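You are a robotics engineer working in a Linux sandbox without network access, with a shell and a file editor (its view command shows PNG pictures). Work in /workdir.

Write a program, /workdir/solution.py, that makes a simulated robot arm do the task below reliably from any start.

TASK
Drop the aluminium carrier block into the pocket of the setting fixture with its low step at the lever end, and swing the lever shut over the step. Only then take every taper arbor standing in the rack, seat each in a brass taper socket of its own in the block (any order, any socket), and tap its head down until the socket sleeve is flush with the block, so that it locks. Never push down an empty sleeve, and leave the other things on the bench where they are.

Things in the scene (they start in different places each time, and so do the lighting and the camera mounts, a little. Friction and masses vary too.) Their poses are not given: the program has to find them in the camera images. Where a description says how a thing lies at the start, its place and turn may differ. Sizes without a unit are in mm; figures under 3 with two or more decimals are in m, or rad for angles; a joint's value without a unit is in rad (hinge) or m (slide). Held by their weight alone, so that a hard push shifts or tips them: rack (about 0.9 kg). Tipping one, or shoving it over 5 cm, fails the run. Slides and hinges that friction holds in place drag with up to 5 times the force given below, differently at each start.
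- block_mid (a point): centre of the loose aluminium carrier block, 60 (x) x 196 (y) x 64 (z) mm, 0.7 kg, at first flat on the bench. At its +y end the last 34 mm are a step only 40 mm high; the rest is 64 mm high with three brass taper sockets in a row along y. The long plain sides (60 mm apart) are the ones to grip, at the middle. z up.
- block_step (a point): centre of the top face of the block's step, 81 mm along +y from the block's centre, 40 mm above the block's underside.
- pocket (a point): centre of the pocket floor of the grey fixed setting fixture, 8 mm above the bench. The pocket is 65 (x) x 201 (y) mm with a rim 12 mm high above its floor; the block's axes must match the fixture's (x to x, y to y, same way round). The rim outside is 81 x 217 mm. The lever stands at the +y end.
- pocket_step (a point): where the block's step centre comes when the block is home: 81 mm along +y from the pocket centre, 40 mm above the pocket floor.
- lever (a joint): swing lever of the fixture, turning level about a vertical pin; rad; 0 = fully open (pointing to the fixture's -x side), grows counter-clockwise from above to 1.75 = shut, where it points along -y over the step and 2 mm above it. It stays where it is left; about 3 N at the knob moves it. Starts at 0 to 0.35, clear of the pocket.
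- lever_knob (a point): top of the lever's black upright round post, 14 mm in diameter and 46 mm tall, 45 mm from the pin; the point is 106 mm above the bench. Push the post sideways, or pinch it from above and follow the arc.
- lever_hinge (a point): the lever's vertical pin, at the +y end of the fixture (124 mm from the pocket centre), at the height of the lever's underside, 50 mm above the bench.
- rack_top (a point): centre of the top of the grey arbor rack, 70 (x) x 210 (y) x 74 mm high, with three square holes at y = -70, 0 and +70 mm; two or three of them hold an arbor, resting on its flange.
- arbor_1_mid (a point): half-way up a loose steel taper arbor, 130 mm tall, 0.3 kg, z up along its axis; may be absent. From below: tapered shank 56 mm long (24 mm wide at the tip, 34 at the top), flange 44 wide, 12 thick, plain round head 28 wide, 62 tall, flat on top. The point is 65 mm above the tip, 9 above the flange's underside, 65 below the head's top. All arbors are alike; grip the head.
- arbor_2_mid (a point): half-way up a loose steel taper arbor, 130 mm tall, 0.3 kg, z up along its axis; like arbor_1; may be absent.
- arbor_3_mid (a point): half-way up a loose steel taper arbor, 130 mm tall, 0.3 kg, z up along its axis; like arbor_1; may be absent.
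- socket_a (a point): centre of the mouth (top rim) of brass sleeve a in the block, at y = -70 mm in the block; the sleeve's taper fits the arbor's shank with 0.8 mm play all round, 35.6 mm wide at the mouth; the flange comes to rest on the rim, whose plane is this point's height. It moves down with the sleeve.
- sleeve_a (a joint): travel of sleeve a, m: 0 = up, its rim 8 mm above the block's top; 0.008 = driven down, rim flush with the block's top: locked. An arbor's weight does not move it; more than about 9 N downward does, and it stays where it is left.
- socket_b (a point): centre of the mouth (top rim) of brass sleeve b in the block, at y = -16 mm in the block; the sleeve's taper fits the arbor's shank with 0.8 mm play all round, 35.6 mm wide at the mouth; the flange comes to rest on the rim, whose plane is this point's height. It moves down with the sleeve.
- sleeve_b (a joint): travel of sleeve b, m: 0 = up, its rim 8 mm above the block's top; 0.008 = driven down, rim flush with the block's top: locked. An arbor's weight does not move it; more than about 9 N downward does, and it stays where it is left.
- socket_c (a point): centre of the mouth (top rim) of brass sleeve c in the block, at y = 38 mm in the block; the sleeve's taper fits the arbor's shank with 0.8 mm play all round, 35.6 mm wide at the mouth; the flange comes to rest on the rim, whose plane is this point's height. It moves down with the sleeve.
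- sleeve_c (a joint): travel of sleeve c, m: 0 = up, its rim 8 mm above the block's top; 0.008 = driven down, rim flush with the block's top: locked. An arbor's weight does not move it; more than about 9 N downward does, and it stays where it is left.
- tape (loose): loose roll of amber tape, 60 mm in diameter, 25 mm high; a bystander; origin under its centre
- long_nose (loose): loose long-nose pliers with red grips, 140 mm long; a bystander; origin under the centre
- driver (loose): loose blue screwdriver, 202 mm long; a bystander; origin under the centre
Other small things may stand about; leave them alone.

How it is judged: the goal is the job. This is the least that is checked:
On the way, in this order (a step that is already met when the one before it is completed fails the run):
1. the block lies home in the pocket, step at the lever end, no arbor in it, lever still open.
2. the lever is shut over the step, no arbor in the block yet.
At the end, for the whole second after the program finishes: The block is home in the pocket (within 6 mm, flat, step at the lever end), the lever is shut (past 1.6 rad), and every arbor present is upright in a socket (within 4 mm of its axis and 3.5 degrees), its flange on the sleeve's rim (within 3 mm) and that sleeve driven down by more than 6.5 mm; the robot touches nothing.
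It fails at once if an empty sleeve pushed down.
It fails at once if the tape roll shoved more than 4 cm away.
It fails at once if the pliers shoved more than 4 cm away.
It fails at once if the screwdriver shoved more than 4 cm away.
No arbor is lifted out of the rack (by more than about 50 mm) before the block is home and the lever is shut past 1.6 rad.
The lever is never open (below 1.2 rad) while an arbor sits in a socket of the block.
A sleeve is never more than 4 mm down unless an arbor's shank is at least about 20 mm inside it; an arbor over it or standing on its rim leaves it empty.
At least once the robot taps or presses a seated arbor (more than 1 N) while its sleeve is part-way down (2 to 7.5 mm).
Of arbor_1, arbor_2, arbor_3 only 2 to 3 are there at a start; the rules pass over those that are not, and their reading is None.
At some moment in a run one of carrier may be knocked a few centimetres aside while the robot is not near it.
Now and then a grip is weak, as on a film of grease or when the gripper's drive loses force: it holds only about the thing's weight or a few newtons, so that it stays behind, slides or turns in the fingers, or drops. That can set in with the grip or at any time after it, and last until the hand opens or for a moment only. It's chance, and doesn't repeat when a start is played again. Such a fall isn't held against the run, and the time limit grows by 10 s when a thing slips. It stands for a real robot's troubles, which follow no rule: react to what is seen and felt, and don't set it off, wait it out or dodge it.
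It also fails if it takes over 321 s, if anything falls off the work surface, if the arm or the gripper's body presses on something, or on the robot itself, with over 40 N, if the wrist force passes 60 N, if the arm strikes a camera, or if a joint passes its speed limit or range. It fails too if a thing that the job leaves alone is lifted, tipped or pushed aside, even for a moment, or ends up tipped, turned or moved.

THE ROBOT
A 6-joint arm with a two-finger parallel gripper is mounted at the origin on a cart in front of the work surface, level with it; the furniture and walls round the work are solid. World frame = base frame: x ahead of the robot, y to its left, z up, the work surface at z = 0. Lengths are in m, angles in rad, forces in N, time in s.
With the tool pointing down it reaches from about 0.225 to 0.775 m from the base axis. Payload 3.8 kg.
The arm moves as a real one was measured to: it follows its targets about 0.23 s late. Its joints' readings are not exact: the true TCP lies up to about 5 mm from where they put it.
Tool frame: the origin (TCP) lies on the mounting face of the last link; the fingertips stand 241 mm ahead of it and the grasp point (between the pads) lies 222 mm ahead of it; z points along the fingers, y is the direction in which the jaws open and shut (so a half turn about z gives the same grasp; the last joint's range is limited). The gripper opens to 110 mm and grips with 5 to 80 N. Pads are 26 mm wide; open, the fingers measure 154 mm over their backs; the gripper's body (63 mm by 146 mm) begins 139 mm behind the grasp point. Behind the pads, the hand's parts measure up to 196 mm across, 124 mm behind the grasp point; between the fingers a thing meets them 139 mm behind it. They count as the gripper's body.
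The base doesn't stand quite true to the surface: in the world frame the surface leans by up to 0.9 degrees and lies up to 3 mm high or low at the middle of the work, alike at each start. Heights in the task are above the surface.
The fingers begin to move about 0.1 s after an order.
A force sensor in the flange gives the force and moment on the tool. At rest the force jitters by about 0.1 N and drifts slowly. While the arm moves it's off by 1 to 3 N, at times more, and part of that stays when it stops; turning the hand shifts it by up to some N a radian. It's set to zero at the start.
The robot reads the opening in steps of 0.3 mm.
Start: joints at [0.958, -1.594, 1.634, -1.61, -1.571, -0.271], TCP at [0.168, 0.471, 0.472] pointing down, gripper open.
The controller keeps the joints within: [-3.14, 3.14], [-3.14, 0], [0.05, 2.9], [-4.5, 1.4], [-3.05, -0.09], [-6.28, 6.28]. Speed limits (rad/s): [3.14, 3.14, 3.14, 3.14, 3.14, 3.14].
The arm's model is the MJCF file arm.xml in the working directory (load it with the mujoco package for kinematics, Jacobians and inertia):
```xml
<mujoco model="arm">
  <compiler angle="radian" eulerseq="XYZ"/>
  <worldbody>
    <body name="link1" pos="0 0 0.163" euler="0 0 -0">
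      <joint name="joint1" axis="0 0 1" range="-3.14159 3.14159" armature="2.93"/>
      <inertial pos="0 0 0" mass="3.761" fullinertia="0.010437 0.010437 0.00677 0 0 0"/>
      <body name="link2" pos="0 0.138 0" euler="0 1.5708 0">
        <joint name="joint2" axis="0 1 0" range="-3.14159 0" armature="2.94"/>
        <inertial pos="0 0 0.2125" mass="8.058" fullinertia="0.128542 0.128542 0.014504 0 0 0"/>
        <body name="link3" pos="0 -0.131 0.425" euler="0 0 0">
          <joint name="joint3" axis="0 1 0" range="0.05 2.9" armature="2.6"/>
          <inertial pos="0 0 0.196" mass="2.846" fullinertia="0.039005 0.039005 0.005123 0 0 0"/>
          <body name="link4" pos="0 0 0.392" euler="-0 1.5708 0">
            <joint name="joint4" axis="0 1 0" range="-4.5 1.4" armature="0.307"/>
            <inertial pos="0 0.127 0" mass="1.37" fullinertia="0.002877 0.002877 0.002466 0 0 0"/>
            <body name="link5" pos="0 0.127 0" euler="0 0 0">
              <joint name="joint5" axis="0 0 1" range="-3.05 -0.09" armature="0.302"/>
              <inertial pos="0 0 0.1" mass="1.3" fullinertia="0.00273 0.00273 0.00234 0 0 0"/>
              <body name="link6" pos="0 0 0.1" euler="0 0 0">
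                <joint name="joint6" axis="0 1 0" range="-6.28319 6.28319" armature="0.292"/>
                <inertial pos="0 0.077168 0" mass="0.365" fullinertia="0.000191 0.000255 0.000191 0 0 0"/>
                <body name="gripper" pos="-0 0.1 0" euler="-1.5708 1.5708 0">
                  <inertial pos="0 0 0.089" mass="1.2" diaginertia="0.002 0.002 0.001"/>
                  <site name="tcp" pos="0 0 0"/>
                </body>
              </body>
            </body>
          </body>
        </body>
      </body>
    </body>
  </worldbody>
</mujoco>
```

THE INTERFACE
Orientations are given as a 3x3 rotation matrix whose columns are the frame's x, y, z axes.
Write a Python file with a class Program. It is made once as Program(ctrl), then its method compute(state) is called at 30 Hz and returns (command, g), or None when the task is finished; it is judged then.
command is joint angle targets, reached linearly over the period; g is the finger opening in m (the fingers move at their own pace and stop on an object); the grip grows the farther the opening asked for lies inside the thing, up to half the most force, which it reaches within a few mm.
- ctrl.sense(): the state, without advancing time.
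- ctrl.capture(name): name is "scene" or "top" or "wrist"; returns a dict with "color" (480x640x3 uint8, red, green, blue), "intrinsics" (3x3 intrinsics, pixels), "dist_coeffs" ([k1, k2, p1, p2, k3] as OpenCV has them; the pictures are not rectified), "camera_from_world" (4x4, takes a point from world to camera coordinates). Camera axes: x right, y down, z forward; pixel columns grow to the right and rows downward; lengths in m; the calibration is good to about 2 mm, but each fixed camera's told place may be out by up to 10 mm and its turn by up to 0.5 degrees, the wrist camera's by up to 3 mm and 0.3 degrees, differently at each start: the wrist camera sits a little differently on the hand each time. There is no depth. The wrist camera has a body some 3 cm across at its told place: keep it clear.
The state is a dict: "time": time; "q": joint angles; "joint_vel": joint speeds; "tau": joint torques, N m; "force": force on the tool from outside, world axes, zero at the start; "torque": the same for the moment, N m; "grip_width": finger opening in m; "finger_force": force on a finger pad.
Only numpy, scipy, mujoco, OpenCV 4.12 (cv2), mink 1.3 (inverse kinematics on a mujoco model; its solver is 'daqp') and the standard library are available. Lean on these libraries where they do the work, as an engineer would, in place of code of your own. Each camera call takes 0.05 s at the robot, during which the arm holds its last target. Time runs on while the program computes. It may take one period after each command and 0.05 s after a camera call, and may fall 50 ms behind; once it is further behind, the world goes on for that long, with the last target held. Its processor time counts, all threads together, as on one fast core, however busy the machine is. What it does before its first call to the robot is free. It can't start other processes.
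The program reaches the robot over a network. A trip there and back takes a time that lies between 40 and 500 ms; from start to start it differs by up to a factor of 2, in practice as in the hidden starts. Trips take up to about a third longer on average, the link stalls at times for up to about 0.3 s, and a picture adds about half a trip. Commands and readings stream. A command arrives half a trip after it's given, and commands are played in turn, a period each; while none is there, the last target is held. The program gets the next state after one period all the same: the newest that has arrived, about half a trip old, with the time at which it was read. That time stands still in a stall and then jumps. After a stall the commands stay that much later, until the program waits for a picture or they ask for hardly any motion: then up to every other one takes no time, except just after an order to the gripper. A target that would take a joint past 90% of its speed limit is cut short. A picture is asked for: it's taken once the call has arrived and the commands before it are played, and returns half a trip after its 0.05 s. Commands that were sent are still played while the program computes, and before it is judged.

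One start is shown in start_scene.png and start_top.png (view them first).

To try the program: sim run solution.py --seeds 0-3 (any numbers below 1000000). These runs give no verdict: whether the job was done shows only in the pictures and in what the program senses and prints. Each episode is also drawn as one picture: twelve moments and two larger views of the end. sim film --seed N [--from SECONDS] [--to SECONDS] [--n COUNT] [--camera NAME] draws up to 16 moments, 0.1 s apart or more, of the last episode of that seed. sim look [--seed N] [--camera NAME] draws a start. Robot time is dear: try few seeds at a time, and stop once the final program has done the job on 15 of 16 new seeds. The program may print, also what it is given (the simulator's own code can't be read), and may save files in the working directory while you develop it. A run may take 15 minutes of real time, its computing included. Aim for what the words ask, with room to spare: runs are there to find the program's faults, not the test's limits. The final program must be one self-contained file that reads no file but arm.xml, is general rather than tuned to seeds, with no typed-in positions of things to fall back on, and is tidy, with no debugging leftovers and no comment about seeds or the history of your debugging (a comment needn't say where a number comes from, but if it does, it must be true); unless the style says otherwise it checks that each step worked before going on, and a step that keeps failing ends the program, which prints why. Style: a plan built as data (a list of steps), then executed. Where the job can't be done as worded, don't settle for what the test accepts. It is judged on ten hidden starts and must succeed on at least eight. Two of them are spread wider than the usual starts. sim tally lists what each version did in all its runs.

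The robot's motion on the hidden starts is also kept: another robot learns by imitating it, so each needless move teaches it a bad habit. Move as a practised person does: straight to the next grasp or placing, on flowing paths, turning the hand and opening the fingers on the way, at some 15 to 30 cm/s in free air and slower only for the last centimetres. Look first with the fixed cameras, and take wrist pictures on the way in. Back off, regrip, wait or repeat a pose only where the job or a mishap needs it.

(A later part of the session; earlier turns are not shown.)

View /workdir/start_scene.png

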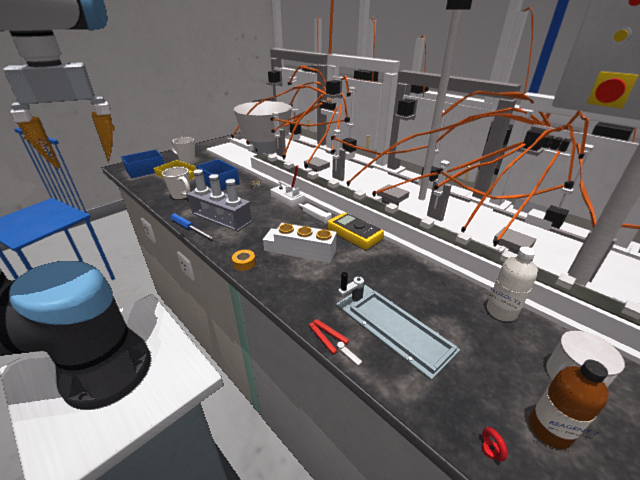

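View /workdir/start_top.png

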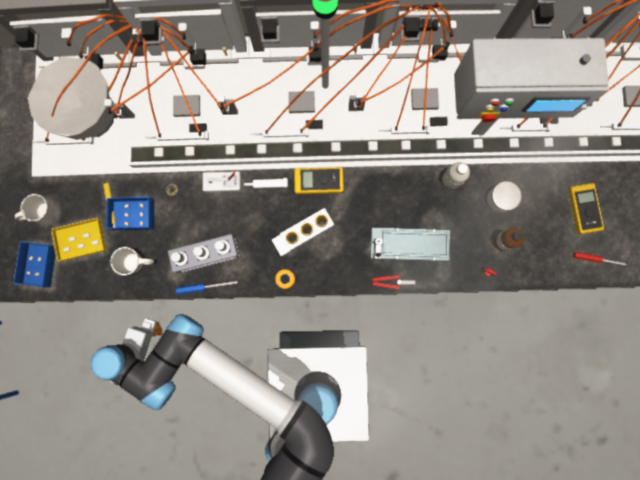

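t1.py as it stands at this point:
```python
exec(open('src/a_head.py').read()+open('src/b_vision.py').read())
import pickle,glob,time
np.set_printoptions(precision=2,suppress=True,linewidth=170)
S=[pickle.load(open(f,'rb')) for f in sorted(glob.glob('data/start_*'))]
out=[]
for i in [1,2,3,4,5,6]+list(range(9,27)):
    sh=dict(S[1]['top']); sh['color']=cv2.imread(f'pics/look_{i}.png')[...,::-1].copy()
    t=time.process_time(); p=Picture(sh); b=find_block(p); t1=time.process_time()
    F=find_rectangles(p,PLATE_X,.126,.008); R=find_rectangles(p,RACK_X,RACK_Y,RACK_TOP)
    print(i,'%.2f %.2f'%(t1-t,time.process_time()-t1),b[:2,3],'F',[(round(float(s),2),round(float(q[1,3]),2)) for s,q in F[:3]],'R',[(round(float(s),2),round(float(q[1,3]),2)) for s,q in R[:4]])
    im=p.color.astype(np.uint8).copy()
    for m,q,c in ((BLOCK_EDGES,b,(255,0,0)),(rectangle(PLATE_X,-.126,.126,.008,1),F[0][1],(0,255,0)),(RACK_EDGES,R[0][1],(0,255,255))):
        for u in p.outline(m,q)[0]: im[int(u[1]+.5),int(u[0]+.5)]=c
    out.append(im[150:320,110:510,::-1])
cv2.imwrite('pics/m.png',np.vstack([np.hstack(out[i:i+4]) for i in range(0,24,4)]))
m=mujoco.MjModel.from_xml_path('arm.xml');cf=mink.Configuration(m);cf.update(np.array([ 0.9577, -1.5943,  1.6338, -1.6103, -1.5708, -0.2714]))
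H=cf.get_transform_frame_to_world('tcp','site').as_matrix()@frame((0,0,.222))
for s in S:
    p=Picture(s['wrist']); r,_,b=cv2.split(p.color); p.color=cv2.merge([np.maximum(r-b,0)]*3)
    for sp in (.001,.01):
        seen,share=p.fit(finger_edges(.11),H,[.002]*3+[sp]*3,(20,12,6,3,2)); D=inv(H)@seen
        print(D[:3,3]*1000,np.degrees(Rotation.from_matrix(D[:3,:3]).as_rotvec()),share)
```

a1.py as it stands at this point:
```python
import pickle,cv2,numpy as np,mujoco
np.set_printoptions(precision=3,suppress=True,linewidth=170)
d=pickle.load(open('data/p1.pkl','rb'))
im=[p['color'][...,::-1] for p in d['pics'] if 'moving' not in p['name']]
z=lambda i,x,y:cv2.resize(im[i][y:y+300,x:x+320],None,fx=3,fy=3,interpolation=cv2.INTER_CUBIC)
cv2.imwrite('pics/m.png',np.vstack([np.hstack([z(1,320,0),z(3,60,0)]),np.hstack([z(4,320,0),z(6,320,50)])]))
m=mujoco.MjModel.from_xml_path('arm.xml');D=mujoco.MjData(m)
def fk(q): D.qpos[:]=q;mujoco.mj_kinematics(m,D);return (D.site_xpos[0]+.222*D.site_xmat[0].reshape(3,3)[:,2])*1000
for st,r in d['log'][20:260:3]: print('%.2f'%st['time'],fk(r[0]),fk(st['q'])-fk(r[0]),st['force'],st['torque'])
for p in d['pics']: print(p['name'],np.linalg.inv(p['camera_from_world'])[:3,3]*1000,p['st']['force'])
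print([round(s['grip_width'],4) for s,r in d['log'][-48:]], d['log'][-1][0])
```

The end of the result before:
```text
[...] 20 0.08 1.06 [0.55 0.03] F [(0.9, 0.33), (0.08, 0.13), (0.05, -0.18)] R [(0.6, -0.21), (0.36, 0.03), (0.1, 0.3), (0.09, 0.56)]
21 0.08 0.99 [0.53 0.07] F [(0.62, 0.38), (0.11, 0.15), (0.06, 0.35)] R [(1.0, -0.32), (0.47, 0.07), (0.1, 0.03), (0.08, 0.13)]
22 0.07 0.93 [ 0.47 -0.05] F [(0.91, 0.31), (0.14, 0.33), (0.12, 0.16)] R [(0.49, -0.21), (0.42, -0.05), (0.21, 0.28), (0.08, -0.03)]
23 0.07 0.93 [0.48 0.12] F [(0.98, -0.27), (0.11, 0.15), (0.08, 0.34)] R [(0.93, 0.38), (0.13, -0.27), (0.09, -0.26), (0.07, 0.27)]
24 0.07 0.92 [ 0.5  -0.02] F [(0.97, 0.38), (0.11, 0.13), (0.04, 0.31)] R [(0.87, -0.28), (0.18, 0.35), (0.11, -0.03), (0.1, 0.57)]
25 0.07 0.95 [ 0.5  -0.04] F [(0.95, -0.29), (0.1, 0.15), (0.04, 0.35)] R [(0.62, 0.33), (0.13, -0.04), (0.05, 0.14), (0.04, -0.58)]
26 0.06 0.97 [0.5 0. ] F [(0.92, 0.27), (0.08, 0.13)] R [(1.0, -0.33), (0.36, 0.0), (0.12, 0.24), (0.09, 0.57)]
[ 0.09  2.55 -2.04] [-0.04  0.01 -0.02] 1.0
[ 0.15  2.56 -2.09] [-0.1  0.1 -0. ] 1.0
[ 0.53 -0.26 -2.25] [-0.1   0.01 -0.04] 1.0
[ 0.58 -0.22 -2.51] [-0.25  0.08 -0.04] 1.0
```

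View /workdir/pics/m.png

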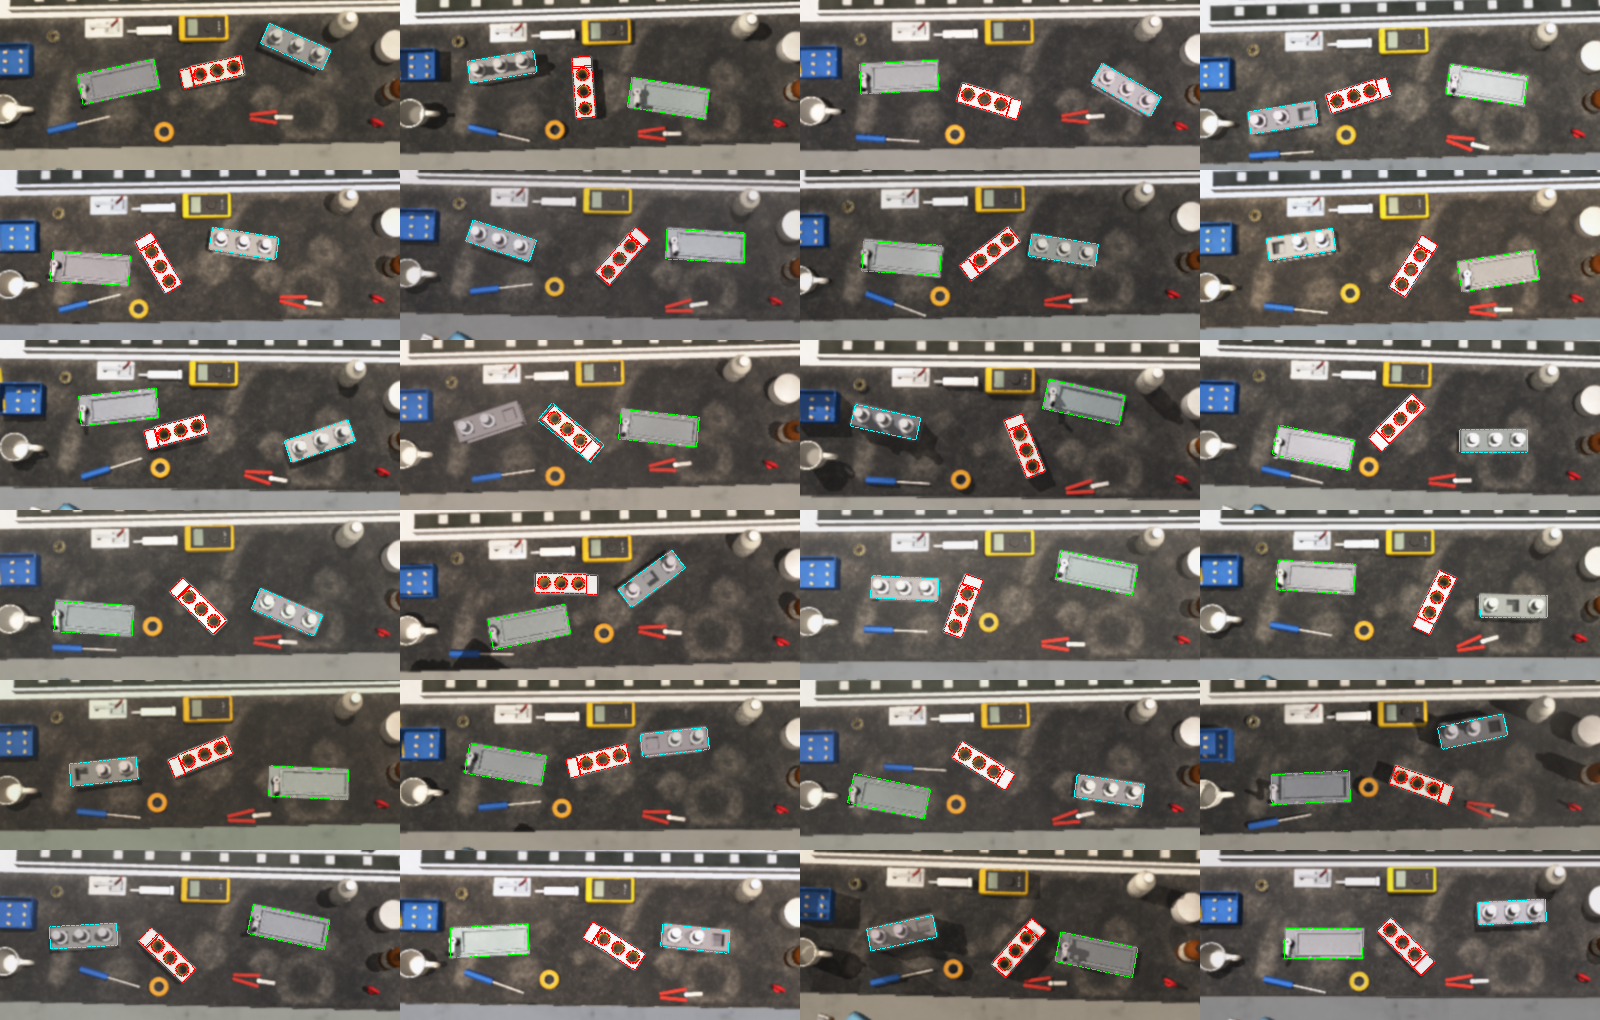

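```bash
cd /workdir; cat > t2.py <<'E'
exec(open('src/a_head.py').read()+open('src/b_vision.py').read())
import pickle,glob,time
np.set_printoptions(precision=2,suppress=True,linewidth=170)
S=[pickle.load(open(f,'rb')) for f in sorted(glob.glob('data/start_*'))]
d=pickle.load(open('data/p1.pkl','rb'))
m=mujoco.MjModel.from_xml_path('arm.xml');cf=mink.Configuration(m);cf.update(d['log'][0][0]['q'])
H=cf.get_transform_frame_to_world('tcp','site').as_matrix()@frame((0,0,.222))
C=wrist_correction(S[0]['wrist'],H,.11); M=C@S[0]['wrist']['camera_from_world']@H
def ps(T): return f'{T[:3,3]*1000} z-axis {np.degrees(T[:2,2])} yaw {np.degrees(yaw_of(T)):.2f}'
top=Picture(d['top']); b=find_block(top); f=find_rectangles(top,PLATE_X,.126,.008)[0][1]; r=find_rectangles(top,RACK_X,RACK_Y,RACK_TOP)[0][1]
if f[0,0]<0: f=f@frame(yaw=np.pi)
f=f@frame((0,-.014,0))
O={}
for n,mo,T in (('block',BLOCK_EDGES,b),('fixture',FIXTURE_EDGES,f),('rack',RACK_EDGES,r)):
    T,s=top.fit(mo,T,[.01,.01,1e-6,1e-6,1e-6,.1],(3,2,2)); print(n,ps(T),s); O[n]=mo,T
out=[];pl=[]
for i,sh in enumerate(d['pics'][:16]):
    p=Picture(sh,C,M,.11); im=p.color.astype(np.uint8).copy()
    for n,(mo,T) in O.items():
        th=[(n,T)] if n!='rack' else []
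        v=p.in_sight(mo,T,th)
        if len(v)<.3*len(mo): continue
        t=time.process_time()
        T=p.search(v,T,.03); v=p.in_sight(mo,T,[(n,T)] if n!='rack' else []); T,s=p.fit(v,T,[.005,.005,.003,.003,.003,.03])
        print(i,n,ps(T),round(s,2),len(v),'%.2f'%(time.process_time()-t))
        for u in p.outline(v,T)[0]: im[int(u[1]+.5)%480,int(u[0]+.5)%640]=(255,0,0)
        if n=='fixture' and i%2: F=T; pl.append(p.plan_view(p.color,T@frame((0,0,.02)),(481,1281),.00025)[0][...,::-1])
    if i%2: out.append(im[...,::-1])
cv2.imwrite('pics/m.png',np.vstack([np.hstack(out[i:i+3]) for i in (1,4)]))
for i in (5,7):
    p=Picture(d['pics'][i],C,M,.11); pl.append(p.plan_view(p.color,F@frame((0,0,.06)),(481,1281),.00025)[0][...,::-1]*1.6)
for a in pl:
    for x in (-40.5,-32.5,0,32.5,40.5): a[::6,int(240+4*x)]=(0,0,255)
    for y in (-108.5,-100.5,100.5,108.5,124): a[int(640+4*y),::6]=(0,0,255)
cv2.imwrite('pics/m2.png',np.hstack(pl[-6:-5]+pl[-4:-3]+pl[-2:])[::-1].clip(0,255).astype(np.uint8))
E
python t2.py
```

View /workdir/pics/m.png

View /workdir/pics/m2.png

```text
block [432.64 123.24   0.  ] z-axis [ 0. -0.] yaw 34.31 0.7564766839378239
fixture [ 495.5  -187.22    0.  ] z-axis [-0.  0.] yaw -12.70 0.9954954954954955
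rack [548.87 251.31   0.  ] z-axis [-0. -0.] yaw 161.67 0.7471264367816092
0 rack [546.66 243.39   0.43] z-axis [-0.  0.] yaw 161.39 0.91 70 0.03
1 rack [530.71 260.92  -0.37] z-axis [ 0. -0.] yaw 161.80 0.68 103 0.03
2 rack [544.65 246.59   2.25] z-axis [-0.03 -0.05] yaw 161.45 0.89 132 0.02
3 rack [544.55 246.47   1.65] z-axis [-0.01 -0.02] yaw 161.40 0.98 126 0.02
4 block [431.56 118.59   2.82] z-axis [ 0.02 -0.02] yaw 34.58 0.95 177 0.02
4 fixture [ 492.68 -189.45   -0.12] z-axis [0.02 0.01] yaw -12.75 0.93 84 0.02
4 rack [547.68 245.55   2.78] z-axis [ 0.02 -0.01] yaw 161.51 0.91 94 0.02
5 block [431.74 118.54   2.93] z-axis [ 0.04 -0.04] yaw 34.56 0.88 191 0.02
5 fixture [ 492.79 -189.71   -0.09] z-axis [0.03 0.01] yaw -12.74 0.96 95 0.02
5 rack [547.77 245.41   2.48] z-axis [ 0.02 -0.01] yaw 161.43 0.9 87 0.02
6 block [433.6  121.59   1.39] z-axis [ 0.03 -0.02] yaw 34.46 0.97 184 0.02
7 block [433.59 121.81   1.37] z-axis [ 0.03 -0.02] yaw 34.45 0.96 173 0.02
8 fixture [ 494.01 -194.4     2.34] z-axis [-0.01  0.  ] yaw -12.83 0.97 118 0.02
9 fixture [ 494.04 -194.8     2.17] z-axis [-0.01  0.01] yaw -12.85 0.97 112 0.02
10 fixture [ 495.84 -193.24    3.37] z-axis [-0.    0.01] yaw -12.84 1.0 119 0.03
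11 fixture [ 496.55 -193.03    4.24] z-axis [0.04 0.  ] yaw -12.80 0.99 122 0.02
12 fixture [ 493.94 -192.73    3.26] z-axis [-0.    0.01] yaw -12.82 0.99 140 0.02
13 fixture [ 493.76 -192.92    3.19] z-axis [-0.    0.01] yaw -12.84 0.94 130 0.02
14 fixture [ 490.61 -195.55    4.01] z-axis [-0.   -0.02] yaw -12.87 0.96 116 0.03
15 fixture [ 490.52 -195.67    3.82] z-axis [ 0.   -0.02] yaw -12.85 0.91 109 0.03
```

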